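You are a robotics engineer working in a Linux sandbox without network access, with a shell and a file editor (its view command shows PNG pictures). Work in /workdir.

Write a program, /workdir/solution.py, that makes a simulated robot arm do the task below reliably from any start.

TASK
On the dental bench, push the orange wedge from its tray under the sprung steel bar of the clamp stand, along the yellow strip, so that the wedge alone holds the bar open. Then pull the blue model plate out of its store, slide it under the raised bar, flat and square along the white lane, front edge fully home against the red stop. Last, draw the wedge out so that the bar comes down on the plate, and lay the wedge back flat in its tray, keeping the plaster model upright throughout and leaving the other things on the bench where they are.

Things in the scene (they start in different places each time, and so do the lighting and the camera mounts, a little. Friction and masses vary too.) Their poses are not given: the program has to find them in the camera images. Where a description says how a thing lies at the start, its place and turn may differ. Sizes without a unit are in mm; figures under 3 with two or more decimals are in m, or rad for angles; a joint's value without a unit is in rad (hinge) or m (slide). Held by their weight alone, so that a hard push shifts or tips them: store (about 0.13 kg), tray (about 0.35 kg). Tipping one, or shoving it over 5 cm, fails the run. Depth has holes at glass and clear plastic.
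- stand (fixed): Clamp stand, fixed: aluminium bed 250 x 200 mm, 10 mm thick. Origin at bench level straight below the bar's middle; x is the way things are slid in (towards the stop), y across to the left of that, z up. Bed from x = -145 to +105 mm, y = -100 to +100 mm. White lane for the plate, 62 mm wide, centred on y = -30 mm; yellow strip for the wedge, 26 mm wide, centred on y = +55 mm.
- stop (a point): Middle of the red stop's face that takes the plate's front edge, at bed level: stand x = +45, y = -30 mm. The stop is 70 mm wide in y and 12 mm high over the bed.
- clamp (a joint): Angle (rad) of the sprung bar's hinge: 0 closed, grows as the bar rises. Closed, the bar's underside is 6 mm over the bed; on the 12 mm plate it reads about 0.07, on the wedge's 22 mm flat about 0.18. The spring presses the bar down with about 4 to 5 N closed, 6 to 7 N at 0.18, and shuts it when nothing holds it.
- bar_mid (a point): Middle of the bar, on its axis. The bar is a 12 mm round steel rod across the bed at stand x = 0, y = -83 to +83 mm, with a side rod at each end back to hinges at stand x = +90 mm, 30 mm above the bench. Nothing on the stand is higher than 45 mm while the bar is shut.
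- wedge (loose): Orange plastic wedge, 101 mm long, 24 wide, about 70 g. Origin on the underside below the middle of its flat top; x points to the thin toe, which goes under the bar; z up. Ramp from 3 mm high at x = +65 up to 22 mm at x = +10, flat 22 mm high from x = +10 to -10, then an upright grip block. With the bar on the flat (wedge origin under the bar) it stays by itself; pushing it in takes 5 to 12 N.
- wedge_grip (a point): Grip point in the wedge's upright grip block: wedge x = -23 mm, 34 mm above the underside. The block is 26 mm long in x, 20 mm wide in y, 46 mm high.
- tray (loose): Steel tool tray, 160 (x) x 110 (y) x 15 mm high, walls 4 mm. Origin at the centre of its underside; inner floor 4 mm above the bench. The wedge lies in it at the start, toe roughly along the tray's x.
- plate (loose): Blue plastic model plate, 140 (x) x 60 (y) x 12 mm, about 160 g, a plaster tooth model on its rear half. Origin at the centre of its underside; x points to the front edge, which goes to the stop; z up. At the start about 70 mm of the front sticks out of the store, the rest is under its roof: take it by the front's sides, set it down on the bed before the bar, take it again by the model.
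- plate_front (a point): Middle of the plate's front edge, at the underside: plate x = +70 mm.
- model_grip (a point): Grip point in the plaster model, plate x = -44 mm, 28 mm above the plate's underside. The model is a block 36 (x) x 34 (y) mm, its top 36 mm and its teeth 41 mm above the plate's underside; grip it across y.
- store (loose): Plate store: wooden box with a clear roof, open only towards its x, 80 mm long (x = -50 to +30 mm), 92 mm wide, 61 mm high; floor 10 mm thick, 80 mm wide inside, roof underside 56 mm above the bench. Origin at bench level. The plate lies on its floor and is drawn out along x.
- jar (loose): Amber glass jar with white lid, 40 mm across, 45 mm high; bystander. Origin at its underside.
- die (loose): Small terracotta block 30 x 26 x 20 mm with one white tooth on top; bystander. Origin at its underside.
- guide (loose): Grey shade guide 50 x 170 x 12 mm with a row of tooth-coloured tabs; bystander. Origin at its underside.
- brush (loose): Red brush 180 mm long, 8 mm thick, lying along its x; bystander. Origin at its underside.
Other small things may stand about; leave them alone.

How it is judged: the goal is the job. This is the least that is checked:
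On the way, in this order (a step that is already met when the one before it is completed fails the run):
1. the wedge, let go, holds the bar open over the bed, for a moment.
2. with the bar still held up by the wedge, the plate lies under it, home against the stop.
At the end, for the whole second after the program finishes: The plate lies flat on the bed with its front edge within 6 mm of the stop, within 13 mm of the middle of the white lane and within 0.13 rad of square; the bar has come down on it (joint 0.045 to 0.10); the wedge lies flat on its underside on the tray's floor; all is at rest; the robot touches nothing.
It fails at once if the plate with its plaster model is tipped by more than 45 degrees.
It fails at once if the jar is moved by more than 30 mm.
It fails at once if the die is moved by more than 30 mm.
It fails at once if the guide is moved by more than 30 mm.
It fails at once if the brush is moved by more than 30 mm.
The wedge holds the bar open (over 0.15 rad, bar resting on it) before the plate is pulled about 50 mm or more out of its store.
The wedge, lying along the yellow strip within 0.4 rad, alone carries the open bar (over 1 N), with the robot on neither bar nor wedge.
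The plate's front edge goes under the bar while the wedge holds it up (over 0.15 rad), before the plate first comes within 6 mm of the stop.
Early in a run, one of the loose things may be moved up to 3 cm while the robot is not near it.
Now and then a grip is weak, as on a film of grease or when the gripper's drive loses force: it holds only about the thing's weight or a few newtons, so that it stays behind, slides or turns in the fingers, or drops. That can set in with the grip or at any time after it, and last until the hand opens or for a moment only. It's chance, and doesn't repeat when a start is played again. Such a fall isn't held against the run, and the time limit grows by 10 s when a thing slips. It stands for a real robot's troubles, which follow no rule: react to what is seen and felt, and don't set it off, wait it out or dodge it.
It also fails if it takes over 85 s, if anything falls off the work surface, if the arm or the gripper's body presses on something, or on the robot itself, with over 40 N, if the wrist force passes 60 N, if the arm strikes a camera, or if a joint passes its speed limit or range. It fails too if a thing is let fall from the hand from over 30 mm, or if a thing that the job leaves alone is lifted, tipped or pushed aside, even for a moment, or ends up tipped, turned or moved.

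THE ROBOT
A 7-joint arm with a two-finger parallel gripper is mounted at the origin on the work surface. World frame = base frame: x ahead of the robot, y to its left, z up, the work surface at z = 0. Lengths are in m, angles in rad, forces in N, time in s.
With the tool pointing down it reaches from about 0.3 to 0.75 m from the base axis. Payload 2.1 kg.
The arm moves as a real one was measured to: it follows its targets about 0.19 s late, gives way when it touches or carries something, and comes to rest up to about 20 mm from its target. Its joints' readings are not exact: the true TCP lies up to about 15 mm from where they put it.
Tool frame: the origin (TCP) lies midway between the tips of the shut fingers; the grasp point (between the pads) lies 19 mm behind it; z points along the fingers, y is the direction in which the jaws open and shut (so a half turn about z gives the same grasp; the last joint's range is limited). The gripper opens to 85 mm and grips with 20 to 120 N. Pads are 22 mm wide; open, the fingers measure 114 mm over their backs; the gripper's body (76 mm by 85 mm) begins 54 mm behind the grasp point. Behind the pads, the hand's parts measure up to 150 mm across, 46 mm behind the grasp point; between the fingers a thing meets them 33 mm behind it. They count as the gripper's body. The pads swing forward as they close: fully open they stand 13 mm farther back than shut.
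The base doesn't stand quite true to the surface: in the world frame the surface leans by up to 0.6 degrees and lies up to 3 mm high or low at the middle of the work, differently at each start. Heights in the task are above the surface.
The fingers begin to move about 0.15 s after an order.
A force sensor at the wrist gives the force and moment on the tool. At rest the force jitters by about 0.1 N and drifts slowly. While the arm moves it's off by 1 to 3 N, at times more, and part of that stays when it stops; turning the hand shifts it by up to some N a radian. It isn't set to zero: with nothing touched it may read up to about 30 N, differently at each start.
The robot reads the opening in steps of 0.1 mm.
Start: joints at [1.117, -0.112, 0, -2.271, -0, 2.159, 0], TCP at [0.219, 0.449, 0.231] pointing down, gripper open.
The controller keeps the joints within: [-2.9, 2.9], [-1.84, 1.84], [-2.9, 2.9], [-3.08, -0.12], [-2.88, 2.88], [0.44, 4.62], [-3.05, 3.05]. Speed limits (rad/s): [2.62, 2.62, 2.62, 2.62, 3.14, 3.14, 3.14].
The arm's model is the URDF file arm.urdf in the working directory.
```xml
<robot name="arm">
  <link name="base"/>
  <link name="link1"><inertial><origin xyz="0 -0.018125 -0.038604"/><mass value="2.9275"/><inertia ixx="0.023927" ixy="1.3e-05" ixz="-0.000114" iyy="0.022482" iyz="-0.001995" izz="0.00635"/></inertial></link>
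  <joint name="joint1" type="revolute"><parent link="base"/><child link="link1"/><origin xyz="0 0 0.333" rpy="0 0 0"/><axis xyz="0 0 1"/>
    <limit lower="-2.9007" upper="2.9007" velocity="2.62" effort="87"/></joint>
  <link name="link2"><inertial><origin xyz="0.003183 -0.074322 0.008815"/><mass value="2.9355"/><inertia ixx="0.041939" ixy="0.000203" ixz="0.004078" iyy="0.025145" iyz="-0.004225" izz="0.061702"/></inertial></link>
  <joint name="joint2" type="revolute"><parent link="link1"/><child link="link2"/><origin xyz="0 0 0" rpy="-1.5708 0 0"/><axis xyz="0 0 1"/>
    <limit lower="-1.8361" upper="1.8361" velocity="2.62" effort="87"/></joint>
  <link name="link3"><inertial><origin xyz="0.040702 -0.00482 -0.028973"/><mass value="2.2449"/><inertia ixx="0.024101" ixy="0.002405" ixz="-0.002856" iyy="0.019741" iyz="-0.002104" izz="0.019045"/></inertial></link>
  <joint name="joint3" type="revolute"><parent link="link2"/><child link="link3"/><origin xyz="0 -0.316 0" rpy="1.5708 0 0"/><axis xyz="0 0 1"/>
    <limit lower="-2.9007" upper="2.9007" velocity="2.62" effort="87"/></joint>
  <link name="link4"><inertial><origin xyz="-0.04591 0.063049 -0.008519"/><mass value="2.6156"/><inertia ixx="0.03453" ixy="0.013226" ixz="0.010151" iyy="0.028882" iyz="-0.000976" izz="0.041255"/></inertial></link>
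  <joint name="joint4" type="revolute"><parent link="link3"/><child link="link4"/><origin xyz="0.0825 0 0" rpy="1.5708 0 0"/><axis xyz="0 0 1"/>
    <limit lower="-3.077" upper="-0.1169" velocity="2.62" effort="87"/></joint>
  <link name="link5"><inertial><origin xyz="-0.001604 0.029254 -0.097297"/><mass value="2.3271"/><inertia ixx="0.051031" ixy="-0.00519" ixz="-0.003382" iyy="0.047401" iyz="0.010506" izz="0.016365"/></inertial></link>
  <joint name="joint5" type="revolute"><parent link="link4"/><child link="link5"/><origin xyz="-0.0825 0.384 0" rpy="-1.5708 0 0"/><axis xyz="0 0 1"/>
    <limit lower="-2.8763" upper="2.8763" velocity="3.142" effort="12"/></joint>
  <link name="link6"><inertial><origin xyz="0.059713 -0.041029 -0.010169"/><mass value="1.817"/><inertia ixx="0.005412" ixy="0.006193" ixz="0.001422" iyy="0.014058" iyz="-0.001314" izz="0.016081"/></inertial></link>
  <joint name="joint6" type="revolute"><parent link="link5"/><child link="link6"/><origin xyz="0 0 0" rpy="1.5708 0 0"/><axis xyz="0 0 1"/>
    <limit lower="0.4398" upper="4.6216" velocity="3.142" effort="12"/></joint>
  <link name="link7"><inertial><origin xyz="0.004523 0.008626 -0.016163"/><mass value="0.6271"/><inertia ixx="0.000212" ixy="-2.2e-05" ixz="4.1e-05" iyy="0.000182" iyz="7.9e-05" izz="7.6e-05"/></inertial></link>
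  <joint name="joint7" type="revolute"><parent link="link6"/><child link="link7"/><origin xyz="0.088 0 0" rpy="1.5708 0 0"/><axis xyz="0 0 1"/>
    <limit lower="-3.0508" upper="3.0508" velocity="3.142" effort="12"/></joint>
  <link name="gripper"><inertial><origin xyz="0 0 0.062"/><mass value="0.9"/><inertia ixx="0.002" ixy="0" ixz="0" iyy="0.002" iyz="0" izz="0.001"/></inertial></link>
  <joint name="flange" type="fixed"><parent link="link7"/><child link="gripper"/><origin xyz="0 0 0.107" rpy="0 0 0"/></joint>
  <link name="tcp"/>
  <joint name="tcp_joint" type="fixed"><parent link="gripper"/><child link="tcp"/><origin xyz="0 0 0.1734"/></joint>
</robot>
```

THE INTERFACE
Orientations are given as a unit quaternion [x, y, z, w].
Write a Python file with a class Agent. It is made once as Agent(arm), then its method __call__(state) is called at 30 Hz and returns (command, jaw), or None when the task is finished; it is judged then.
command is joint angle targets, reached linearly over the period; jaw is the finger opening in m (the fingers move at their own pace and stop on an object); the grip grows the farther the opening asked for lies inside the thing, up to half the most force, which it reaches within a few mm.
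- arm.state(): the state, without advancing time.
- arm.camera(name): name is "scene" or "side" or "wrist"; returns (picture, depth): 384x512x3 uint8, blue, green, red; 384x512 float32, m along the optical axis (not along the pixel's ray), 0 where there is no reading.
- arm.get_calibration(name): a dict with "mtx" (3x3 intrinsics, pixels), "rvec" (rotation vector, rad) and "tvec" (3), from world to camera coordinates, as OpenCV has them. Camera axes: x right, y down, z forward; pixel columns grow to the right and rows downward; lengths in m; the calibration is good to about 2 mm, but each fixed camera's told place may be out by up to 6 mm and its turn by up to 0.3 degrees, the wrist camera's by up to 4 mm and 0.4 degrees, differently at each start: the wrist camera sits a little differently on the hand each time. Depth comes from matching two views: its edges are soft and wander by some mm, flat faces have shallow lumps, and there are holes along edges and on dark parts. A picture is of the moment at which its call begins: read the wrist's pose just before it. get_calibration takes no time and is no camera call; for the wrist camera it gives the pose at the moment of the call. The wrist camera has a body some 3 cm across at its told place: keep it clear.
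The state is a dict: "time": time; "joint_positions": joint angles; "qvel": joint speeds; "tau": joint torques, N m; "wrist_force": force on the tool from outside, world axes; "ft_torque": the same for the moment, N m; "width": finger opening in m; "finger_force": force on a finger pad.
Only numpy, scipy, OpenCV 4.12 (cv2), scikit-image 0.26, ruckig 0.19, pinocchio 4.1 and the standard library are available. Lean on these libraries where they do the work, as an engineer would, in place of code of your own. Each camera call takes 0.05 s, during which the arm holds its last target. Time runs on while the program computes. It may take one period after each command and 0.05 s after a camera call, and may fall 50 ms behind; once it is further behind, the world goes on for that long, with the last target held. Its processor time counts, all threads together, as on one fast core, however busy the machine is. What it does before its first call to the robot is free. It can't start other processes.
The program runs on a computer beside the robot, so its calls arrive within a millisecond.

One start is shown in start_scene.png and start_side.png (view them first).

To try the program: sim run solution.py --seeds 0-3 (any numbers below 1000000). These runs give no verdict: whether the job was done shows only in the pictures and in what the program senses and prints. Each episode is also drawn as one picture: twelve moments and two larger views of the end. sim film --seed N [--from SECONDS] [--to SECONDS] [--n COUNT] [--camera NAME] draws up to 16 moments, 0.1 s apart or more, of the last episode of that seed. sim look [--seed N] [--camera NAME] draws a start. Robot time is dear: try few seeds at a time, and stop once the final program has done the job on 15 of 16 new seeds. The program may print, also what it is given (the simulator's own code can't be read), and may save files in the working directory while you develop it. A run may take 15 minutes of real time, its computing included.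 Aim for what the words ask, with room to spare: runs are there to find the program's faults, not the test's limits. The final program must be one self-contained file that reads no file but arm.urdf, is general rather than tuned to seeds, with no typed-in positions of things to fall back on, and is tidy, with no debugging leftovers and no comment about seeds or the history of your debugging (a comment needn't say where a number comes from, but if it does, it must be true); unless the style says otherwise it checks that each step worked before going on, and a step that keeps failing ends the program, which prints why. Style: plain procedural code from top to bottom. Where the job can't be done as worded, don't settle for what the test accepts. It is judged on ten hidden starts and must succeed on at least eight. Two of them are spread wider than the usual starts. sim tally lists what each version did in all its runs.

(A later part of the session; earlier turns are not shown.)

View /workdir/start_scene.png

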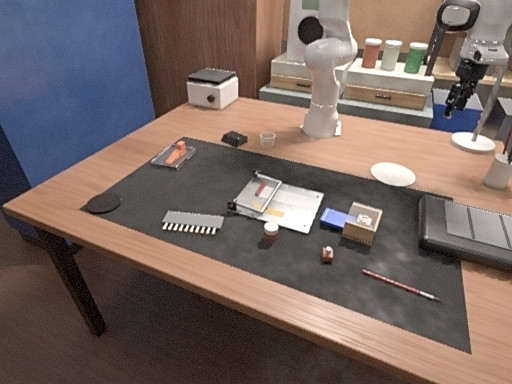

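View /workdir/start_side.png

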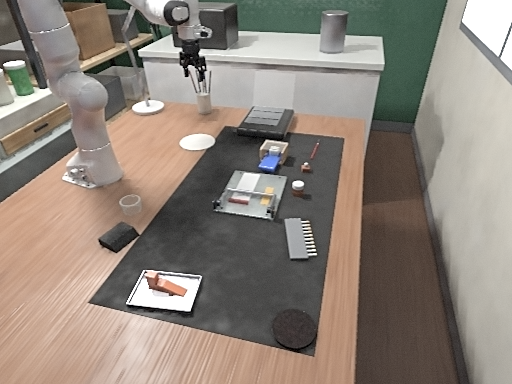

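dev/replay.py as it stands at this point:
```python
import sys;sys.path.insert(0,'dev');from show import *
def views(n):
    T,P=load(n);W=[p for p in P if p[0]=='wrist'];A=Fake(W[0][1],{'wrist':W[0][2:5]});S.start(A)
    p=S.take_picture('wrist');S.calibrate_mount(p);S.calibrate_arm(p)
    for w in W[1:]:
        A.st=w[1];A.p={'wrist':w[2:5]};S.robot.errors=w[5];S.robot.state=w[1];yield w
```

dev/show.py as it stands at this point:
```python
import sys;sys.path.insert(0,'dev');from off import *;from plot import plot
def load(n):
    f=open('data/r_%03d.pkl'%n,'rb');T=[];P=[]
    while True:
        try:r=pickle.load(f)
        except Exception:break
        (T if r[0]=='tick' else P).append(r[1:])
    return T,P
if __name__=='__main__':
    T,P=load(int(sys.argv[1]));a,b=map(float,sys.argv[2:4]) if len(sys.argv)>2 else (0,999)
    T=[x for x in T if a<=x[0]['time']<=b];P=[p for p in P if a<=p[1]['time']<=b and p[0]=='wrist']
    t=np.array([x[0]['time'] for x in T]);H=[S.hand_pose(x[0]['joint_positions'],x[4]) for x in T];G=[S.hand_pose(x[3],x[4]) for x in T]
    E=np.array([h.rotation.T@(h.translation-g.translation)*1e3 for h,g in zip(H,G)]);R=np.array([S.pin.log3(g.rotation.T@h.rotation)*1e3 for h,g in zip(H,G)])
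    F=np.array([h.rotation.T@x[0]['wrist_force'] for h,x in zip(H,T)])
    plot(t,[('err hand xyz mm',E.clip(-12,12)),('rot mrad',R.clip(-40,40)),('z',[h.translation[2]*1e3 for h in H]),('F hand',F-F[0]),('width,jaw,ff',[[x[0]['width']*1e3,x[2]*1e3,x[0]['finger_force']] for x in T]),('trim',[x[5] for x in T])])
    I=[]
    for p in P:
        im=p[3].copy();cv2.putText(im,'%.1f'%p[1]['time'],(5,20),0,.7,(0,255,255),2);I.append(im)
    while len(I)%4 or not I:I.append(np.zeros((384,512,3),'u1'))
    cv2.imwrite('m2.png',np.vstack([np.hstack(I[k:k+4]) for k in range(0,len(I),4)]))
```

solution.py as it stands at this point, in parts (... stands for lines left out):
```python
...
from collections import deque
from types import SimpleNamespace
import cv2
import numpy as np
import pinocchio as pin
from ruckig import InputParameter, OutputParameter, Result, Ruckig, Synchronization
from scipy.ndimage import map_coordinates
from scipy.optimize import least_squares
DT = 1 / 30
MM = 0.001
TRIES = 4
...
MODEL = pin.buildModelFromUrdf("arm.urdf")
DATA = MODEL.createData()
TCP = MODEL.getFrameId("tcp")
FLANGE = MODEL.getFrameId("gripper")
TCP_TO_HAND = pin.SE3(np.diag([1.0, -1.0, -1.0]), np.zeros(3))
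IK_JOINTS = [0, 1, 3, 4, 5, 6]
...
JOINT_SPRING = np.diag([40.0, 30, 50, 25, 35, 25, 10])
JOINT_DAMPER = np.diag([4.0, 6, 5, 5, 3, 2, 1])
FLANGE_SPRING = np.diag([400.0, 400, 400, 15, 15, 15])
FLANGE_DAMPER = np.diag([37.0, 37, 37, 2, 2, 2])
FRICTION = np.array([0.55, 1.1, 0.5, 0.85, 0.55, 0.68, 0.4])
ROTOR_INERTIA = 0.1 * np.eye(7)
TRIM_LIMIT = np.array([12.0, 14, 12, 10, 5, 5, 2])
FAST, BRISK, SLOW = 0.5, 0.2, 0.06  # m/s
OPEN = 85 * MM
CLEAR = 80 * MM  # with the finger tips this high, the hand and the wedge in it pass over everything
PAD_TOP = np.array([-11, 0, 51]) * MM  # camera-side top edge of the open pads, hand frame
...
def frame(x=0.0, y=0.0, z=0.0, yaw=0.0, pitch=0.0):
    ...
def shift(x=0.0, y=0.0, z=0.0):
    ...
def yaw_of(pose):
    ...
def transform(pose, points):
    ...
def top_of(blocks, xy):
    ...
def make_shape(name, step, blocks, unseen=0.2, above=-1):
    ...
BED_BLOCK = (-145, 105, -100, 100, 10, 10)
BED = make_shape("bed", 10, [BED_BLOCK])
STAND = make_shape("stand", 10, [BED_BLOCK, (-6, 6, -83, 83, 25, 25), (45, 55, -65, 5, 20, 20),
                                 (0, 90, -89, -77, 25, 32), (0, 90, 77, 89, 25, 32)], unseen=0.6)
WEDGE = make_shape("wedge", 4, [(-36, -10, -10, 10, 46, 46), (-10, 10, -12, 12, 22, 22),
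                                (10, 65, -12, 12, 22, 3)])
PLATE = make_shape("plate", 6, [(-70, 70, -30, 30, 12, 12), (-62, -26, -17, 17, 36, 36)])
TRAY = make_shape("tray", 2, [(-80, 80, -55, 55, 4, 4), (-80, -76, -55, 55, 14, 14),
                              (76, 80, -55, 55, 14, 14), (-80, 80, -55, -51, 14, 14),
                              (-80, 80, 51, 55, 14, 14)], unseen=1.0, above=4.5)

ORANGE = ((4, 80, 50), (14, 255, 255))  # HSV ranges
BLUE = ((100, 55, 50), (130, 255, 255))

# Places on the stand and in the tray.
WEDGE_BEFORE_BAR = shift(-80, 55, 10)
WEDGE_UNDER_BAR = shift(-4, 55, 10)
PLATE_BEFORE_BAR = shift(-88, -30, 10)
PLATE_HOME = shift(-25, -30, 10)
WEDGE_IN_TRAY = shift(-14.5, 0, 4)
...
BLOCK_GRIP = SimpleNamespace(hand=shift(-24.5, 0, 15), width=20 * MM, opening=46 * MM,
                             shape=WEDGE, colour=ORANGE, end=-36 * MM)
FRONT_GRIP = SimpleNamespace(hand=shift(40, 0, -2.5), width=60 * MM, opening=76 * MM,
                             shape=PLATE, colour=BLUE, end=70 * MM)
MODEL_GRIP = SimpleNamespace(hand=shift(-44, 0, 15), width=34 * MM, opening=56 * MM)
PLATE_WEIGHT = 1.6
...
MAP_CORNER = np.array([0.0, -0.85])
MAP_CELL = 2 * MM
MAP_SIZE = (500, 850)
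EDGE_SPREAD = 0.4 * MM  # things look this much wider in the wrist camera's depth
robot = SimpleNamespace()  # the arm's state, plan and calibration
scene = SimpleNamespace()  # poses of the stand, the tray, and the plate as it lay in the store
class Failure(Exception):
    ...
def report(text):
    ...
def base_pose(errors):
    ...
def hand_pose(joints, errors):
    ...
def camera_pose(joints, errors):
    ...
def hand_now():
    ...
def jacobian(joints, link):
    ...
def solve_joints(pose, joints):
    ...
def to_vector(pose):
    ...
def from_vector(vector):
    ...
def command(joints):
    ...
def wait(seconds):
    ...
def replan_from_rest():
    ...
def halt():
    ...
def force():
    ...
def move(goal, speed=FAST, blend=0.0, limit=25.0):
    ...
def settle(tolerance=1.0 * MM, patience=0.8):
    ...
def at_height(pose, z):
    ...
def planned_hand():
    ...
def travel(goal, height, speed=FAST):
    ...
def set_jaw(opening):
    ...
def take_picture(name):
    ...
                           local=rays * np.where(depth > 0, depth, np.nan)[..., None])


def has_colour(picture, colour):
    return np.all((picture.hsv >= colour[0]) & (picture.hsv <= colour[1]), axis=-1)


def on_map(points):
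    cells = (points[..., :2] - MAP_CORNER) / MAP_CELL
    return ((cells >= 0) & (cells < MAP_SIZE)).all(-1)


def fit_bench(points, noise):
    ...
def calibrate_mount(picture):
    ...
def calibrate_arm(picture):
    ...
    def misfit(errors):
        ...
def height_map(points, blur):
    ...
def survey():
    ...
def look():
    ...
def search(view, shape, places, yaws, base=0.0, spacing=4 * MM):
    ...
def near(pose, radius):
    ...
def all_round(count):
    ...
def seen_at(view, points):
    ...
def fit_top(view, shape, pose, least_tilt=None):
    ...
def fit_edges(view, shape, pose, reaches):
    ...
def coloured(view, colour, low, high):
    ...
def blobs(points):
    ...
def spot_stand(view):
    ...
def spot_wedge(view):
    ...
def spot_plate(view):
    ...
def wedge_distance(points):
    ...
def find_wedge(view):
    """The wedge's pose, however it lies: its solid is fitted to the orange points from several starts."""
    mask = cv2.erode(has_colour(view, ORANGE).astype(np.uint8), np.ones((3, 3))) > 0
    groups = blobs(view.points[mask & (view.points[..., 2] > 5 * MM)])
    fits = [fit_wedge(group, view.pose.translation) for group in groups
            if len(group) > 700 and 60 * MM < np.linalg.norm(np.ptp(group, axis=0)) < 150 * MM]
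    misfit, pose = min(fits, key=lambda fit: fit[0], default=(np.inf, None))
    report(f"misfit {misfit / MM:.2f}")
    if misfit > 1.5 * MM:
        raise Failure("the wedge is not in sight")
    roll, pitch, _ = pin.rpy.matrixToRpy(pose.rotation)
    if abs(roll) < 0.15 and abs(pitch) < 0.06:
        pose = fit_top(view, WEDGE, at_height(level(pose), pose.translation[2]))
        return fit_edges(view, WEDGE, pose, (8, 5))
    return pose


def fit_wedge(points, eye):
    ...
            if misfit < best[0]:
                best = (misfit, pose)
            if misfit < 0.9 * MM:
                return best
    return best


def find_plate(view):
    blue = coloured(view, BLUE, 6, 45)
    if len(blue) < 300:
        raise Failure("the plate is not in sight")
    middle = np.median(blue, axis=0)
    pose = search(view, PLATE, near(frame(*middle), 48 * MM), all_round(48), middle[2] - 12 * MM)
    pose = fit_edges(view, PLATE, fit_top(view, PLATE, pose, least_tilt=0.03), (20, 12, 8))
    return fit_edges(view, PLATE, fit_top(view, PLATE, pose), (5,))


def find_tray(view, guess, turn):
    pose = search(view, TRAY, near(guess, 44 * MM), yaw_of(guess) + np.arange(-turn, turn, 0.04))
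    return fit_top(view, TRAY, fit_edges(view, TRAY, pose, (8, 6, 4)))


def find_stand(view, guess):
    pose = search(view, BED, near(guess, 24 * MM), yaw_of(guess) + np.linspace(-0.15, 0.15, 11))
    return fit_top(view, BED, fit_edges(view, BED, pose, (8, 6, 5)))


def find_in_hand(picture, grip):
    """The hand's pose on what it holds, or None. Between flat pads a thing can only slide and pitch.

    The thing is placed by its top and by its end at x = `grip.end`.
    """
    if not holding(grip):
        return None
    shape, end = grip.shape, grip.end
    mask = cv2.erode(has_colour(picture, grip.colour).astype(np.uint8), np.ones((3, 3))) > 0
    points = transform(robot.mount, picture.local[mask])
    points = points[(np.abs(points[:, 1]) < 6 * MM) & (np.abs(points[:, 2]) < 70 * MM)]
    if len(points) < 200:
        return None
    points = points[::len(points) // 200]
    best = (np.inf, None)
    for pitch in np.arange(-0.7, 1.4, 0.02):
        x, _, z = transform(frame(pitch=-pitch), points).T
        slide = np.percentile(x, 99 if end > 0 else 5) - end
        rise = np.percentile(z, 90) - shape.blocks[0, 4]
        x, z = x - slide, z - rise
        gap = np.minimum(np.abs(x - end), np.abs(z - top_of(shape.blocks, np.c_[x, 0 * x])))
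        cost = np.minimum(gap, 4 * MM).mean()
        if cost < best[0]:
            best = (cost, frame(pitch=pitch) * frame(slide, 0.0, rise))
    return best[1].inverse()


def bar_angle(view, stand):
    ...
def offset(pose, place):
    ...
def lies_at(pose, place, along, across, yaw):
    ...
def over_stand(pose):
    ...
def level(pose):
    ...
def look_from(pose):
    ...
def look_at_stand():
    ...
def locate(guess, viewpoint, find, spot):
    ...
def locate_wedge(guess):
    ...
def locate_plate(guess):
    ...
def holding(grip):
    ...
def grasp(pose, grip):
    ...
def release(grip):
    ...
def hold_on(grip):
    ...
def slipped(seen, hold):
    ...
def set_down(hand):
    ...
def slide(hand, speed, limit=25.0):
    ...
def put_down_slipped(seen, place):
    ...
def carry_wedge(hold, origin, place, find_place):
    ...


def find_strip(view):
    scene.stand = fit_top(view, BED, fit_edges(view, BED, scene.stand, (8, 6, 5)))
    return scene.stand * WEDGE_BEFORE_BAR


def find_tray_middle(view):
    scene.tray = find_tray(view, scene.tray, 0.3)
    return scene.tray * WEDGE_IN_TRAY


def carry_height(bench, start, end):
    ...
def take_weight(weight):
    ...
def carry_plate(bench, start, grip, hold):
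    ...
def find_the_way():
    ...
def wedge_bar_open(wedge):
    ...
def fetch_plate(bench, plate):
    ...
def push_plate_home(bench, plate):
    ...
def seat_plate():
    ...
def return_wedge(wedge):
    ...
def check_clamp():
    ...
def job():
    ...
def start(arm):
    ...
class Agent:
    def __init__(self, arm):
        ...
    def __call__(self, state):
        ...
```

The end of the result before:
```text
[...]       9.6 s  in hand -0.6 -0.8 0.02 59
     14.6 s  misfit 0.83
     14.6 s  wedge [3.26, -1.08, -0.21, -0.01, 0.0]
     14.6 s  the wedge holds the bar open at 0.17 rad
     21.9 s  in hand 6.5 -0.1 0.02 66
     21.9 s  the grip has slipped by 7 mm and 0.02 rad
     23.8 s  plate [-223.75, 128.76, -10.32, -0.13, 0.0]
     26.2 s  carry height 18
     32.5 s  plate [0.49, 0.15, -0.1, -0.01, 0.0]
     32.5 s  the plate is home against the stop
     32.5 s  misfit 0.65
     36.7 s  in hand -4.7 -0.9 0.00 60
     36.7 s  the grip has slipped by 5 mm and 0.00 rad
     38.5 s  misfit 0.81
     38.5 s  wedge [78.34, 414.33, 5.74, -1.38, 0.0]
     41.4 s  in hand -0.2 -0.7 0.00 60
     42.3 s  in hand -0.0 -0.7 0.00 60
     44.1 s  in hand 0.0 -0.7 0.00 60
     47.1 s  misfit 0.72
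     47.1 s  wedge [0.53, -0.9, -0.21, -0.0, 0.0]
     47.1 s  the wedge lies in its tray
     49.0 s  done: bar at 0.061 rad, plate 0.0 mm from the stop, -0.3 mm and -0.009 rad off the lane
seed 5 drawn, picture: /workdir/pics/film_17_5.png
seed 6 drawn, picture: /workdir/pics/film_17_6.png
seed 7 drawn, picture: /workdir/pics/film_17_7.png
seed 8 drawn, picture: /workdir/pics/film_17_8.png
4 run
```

```bash
cd /workdir; cat > dev/t5.py <<'E'
import sys;sys.path.insert(0,'dev');from replay import *
out=[]
for n in (6,4):
  for w in views(n):
    t=w[1]['time'];im=w[3].copy()
    if .05<w[1]['width']<.07:
        p=S.take_picture('wrist');h=S.find_in_hand(p,S.FRONT_GRIP);print(n,t,np.array(S.offset(h,S.FRONT_GRIP.hand)));m=S.has_colour(p,S.BLUE);d=im.copy();d[m]=(0,255,0);d[w[4]==0]=(0,0,255);out+=[im,d]
for n,ts in ((3,(34,37)),(4,(44,45))):
  for w in views(n):
    if ts[0]<w[1]['time']<ts[1]:
        out.append(w[3])
        if n==3:print(np.array(S.offset(S.find_in_hand(S.take_picture('wrist'),S.BLOCK_GRIP),S.BLOCK_GRIP.hand)))
out+=[out[0]*0]*4
cv2.imwrite('m.png',np.vstack([np.hstack(out[k:k+4]) for k in (0,4,8)]))
E
python3 dev/t5.py
```

View /workdir/m.png

```text
6 18.5833 [-15.159   0.      0.173   0.      0.   ]
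6 21.2 [-0.551  0.     0.119  0.     0.   ]
4 18.675 [-8.891  0.     0.271  0.     0.02 ]
4 21.8583 [0.047 0.    0.4   0.    0.   ]
[ 0.551  0.    -0.819  0.     0.   ]
[-4.735  0.    -0.927  0.     0.   ]
```

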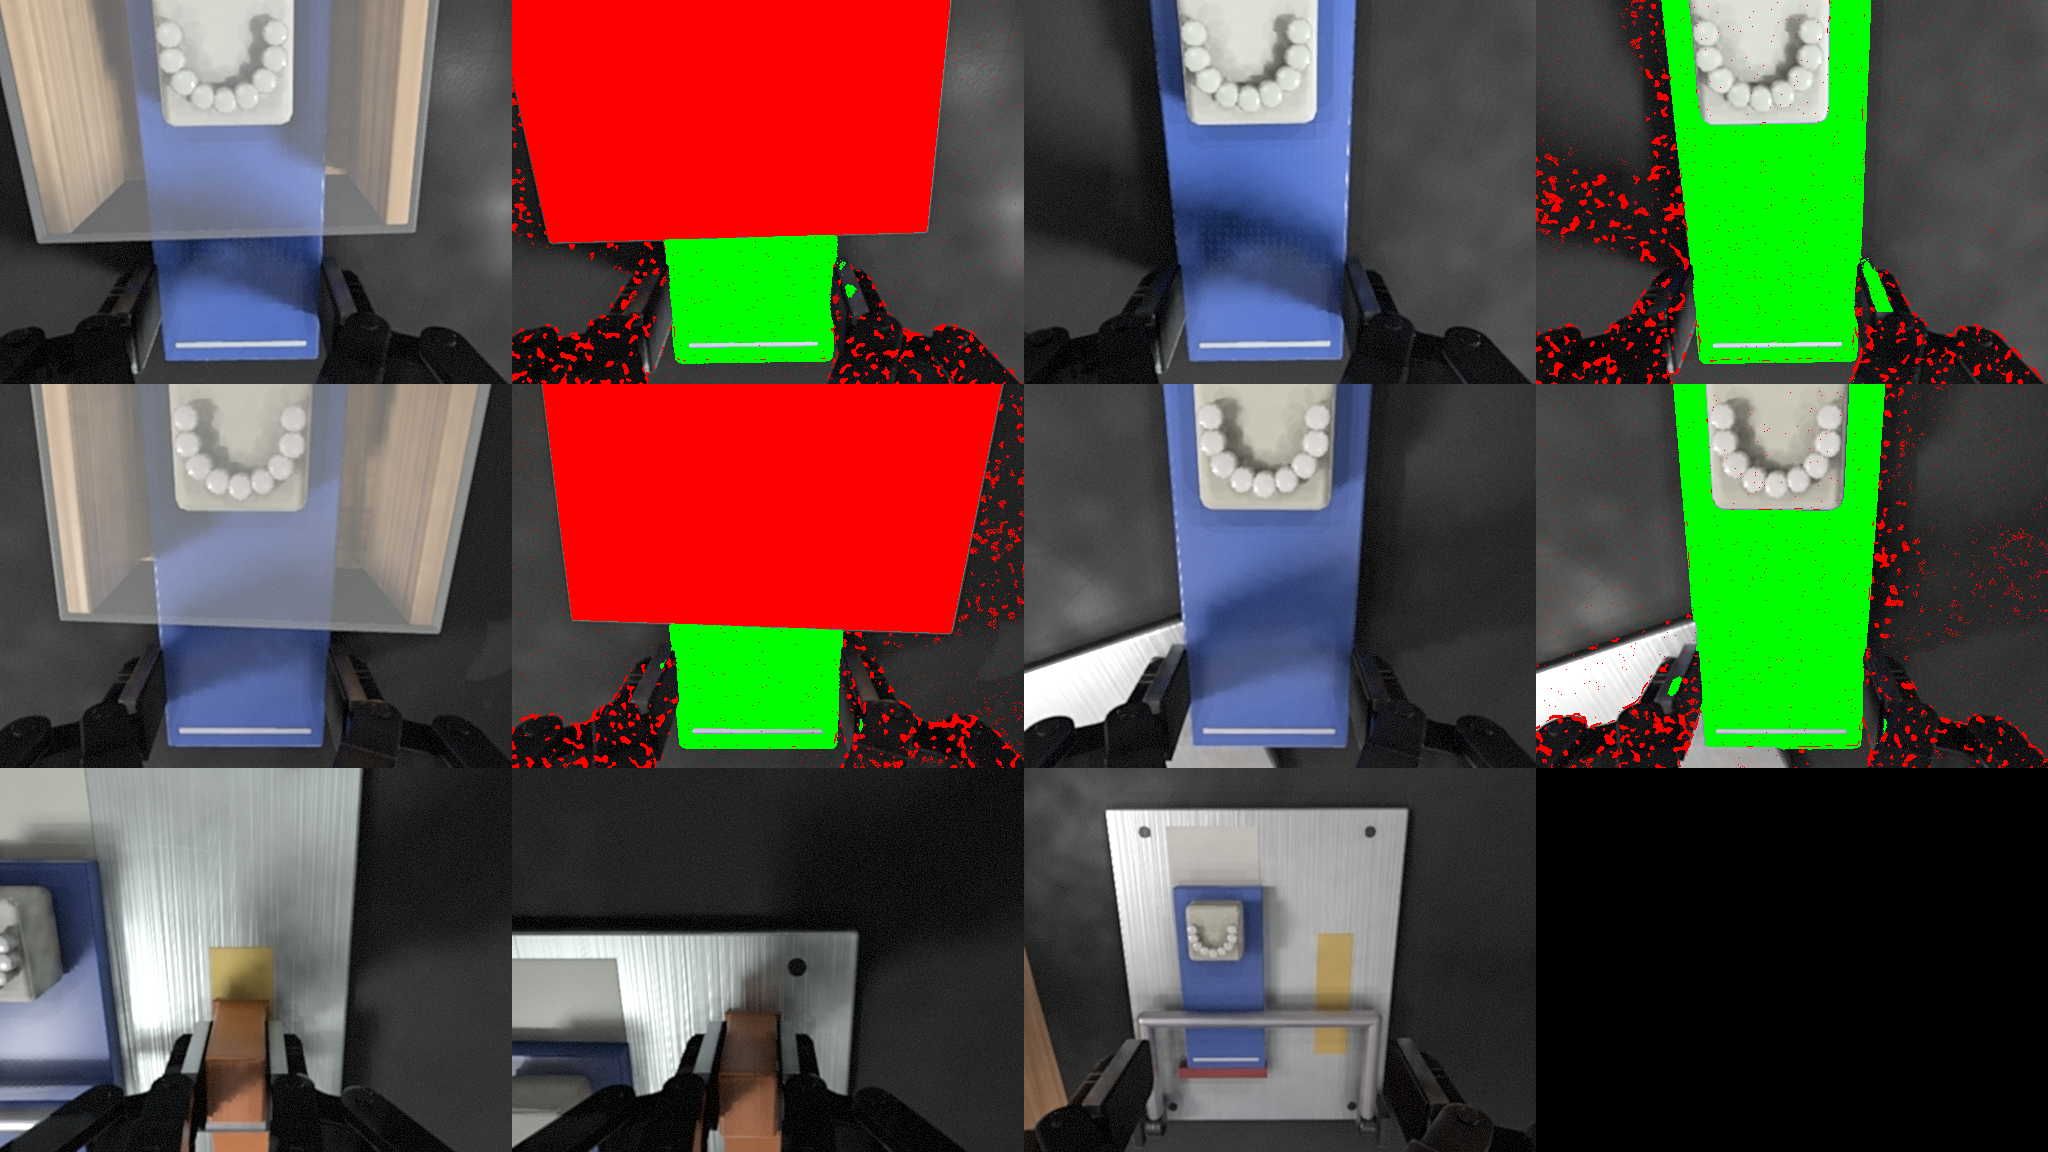

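```bash
cd /workdir; python3 - <<'E'
exec(open('dev/ed.py').read())
rep('''def on_map(points):''','''def solid_patch(picture, colour):
    """Pixels well inside a patch of the colour and off any jump in depth, where readings stray."""
    depth = picture.local[..., 2]
    window = np.ones((5, 5))
    jump = cv2.dilate(np.nan_to_num(depth, nan=0.0), window) - cv2.erode(np.nan_to_num(depth, nan=9.0), window)
    inside = cv2.erode(has_colour(picture, colour).astype(np.uint8), np.ones((3, 3))) > 0
    return inside & (jump < 7 * MM)


def on_map(points):''')
rep('''    mask = cv2.erode(has_colour(picture, grip.colour).astype(np.uint8), np.ones((3, 3))) > 0
    points = transform(robot.mount, picture.local[mask])''','''    points = transform(robot.mount, picture.local[solid_patch(picture, grip.colour)])''')
rep('''    mask = cv2.erode(has_colour(view, ORANGE).astype(np.uint8), np.ones((3, 3))) > 0
    groups = blobs(view.points[mask & (view.points[..., 2] > 5 * MM)])''','''    orange = cv2.erode(has_colour(view, ORANGE).astype(np.uint8), np.ones((3, 3))) > 0
    groups = blobs(view.points[orange & (view.points[..., 2] > 5 * MM)])''')
rep("(4, 80, 50)","(4, 80, 35)");rep("(100, 55, 50)","(100, 55, 45)")
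between("def find_plate(view):","def find_tray",'''def find_plate(view):
    blue = coloured(view, BLUE, 6, 45)
    if len(blue) < 300:
        raise Failure("the plate is not in sight")
    # The stop is as high as the plate and would pass for more of it.
    x, y, _ = np.moveaxis(transform(scene.stand.inverse(), view.points), -1, 0)
    stop = (np.abs(x - 55 * MM) < 11 * MM) & (np.abs(y + 30 * MM) < 40 * MM)
    points = np.where(stop[..., None], np.nan, view.points)
    view = SimpleNamespace(pose=view.pose, lens=view.lens, points=points, map=height_map(points[::2, ::2], 1))
    middle = np.median(blue, axis=0)
    pose = search(view, PLATE, near(frame(*middle), 56 * MM), all_round(48), middle[2] - 12 * MM)
    pose = fit_edges(view, PLATE, fit_top(view, PLATE, pose, least_tilt=0.03), (14, 10, 7))
    return fit_edges(view, PLATE, fit_top(view, PLATE, pose), (5,))


''')
save()
E
cat > dev/t6.py <<'E'
import sys;sys.path.insert(0,'dev');from replay import *
S.report=lambda t:None
out=[]
for n in map(int,sys.argv[1:]):
  T,P=load(n);S.start(Fake(P[1][1],{p[0]:p[2:5] for p in P[:3]}));stand=S.spot_stand(S.survey())
  for w in views(n):
    t=w[1]['time'];im=w[3].copy();wd=w[1]['width']
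    if .055<wd<.062:print(n,'%.1f'%t,'plate in hand',np.array(S.offset(S.find_in_hand(S.take_picture('wrist'),S.FRONT_GRIP),S.FRONT_GRIP.hand)))
    if wd<.025 and '-' not in sys.argv:print(n,'%.1f'%t,'wedge in hand',np.array(S.offset(S.find_in_hand(S.take_picture('wrist'),S.BLOCK_GRIP),S.BLOCK_GRIP.hand)))
    if wd>.07:
        v=look();h=S.offset(S.hand_now(),stand)
        if abs(h[0]+55)<20 and abs(h[1]-10)<20 and h[2]>140:stand=S.find_stand(v,stand)
        S.scene.stand=stand
        try:t0=time.time();p=S.find_plate(v)
        except S.Failure:continue
        print(n,'%.1f'%t,'PLATE',np.array(S.offset(p,stand*S.PLATE_HOME)),round(time.time()-t0,2));draw(im,v.pose,v.lens,S.PLATE,p);out.append(im[:330,60:420])
while len(out)%6:out.append(out[0]*0)
cv2.imwrite('m2.png',np.vstack([np.hstack(out[k:k+6]) for k in range(0,len(out),6)]))
E
python3 dev/show.py 5 15 50; OMP_NUM_THREADS=1 python3 dev/t6.py 3 4 5 6
```

View /workdir/m.png

View /workdir/m2.png

```text
3 6.8 wedge in hand [ 0.275  0.    -0.559  0.     0.   ]
3 7.8 wedge in hand [ 0.211  0.    -0.612  0.     0.   ]
3 9.6 wedge in hand [ 0.31   0.    -0.639  0.     0.   ]
3 16.3 PLATE [-306.755  140.109   -0.21    -0.146    0.   ] 0.46
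3 18.5 plate in hand [1.141 0.    0.269 0.    0.   ]
3 21.9 plate in hand [1.752 0.    0.335 0.    0.   ]
3 23.8 PLATE [-223.657  128.145  -10.339   -0.128    0.   ] 0.42
3 32.5 PLATE [ 0.278  0.077 -0.179 -0.01   0.   ] 0.46
3 34.9 wedge in hand [ 0.554  0.    -0.822  0.     0.   ]
3 36.7 wedge in hand [-4.886  0.    -0.913  0.     0.   ]
3 38.5 PLATE [-0.173  0.731  0.106 -0.002  0.   ] 0.47
3 40.8 wedge in hand [-0.189  0.    -0.727  0.     0.   ]
3 41.4 wedge in hand [-0.191  0.    -0.698  0.     0.   ]
3 42.3 wedge in hand [-0.047  0.    -0.703  0.     0.   ]
3 44.1 wedge in hand [-0.045  0.    -0.726  0.     0.   ]
3 49.0 PLATE [-0.104 -0.209 -0.076 -0.008  0.   ] 0.41
4 2.9 PLATE [-207.837  189.256   -0.69    -0.359    0.   ] 0.46
4 7.2 wedge in hand [ 1.131  0.    -0.478  0.     0.   ]
4 8.1 wedge in hand [ 1.008  0.    -0.515  0.     0.   ]
4 10.2 wedge in hand [ 1.029  0.    -0.608  0.     0.   ]
4 16.6 PLATE [-209.403  190.333   -0.3     -0.343    0.   ] 0.44
4 18.7 plate in hand [1.132 0.    0.41  0.    0.   ]
4 21.9 plate in hand [1.352 0.    0.346 0.    0.   ]
4 32.2 PLATE [-0.081  1.684  0.043  0.007  0.   ] 0.48
4 34.6 wedge in hand [ 0.812  0.    -0.459  0.     0.   ]
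4 36.4 wedge in hand [ 0.601  0.    -0.372  0.     0.   ]
4 37.2 wedge in hand [ 0.621  0.    -0.479  0.     0.   ]
4 39.3 wedge in hand [ 0.792  0.    -0.474  0.     0.   ]
4 44.6 PLATE [-0.295  4.914 -0.034  0.01   0.   ] 0.45
5 7.4 wedge in hand [0.446 0.    0.121 0.    0.   ]
5 8.3 wedge in hand [ 0.41   0.    -0.042  0.     0.   ]
5 10.4 wedge in hand [0.196 0.    0.127 0.    0.   ]
5 16.5 PLATE [-225.341   42.65    -0.129   -0.417    0.   ] 0.52
5 18.9 plate in hand [1.   0.   0.55 0.   0.  ]
5 20.9 plate in hand [2.228 0.    0.618 0.    0.   ]
5 23.0 PLATE [-142.924    3.397   -2.799   -0.374    0.099] 0.42
5 32.8 PLATE [-1.309 -2.797 -0.246 -0.042  0.   ] 0.46
5 41.1 PLATE [-3.188  0.78  -0.159  0.004  0.   ] 0.44
5 47.6 PLATE [-0.133  0.716 -0.123 -0.004  0.   ] 0.4
5 50.1 wedge in hand [0.346 0.    0.019 0.    0.   ]
5 51.8 wedge in hand [0.345 0.    0.069 0.    0.   ]
5 52.7 wedge in hand [ 0.318  0.    -0.033  0.     0.   ]
5 54.8 wedge in hand [0.612 0.    0.147 0.    0.   ]
5 60.1 PLATE [-0.502  0.315 -0.146 -0.004  0.   ] 0.48
6 7.1 wedge in hand [-0.051  0.    -0.785  0.     0.   ]
6 8.1 wedge in hand [-0.085  0.    -0.747  0.     0.   ]
6 10.0 wedge in hand [ 0.117  0.    -0.748  0.     0.   ]
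6 16.4 PLATE [-310.623  -16.615   -0.152    0.556    0.   ] 0.43
6 18.6 plate in hand [1.073 0.    0.149 0.    0.   ]
6 21.2 plate in hand [1.506 0.    0.111 0.    0.   ]
6 23.1 PLATE [-244.631   20.824   -9.948    0.59     0.   ] 0.39
6 31.5 PLATE [-0.545  0.461  0.002  0.001  0.   ] 0.49
6 33.9 wedge in hand [ 0.14   0.    -0.088  0.     0.   ]
6 35.7 wedge in hand [-0.045  0.     0.009  0.     0.   ]
6 36.5 wedge in hand [ 0.163  0.    -0.049  0.     0.   ]
6 38.6 wedge in hand [ 0.174  0.    -0.135  0.     0.   ]
6 43.9 PLATE [-0.406  0.554  0.028  0.008  0.   ] 0.44
```

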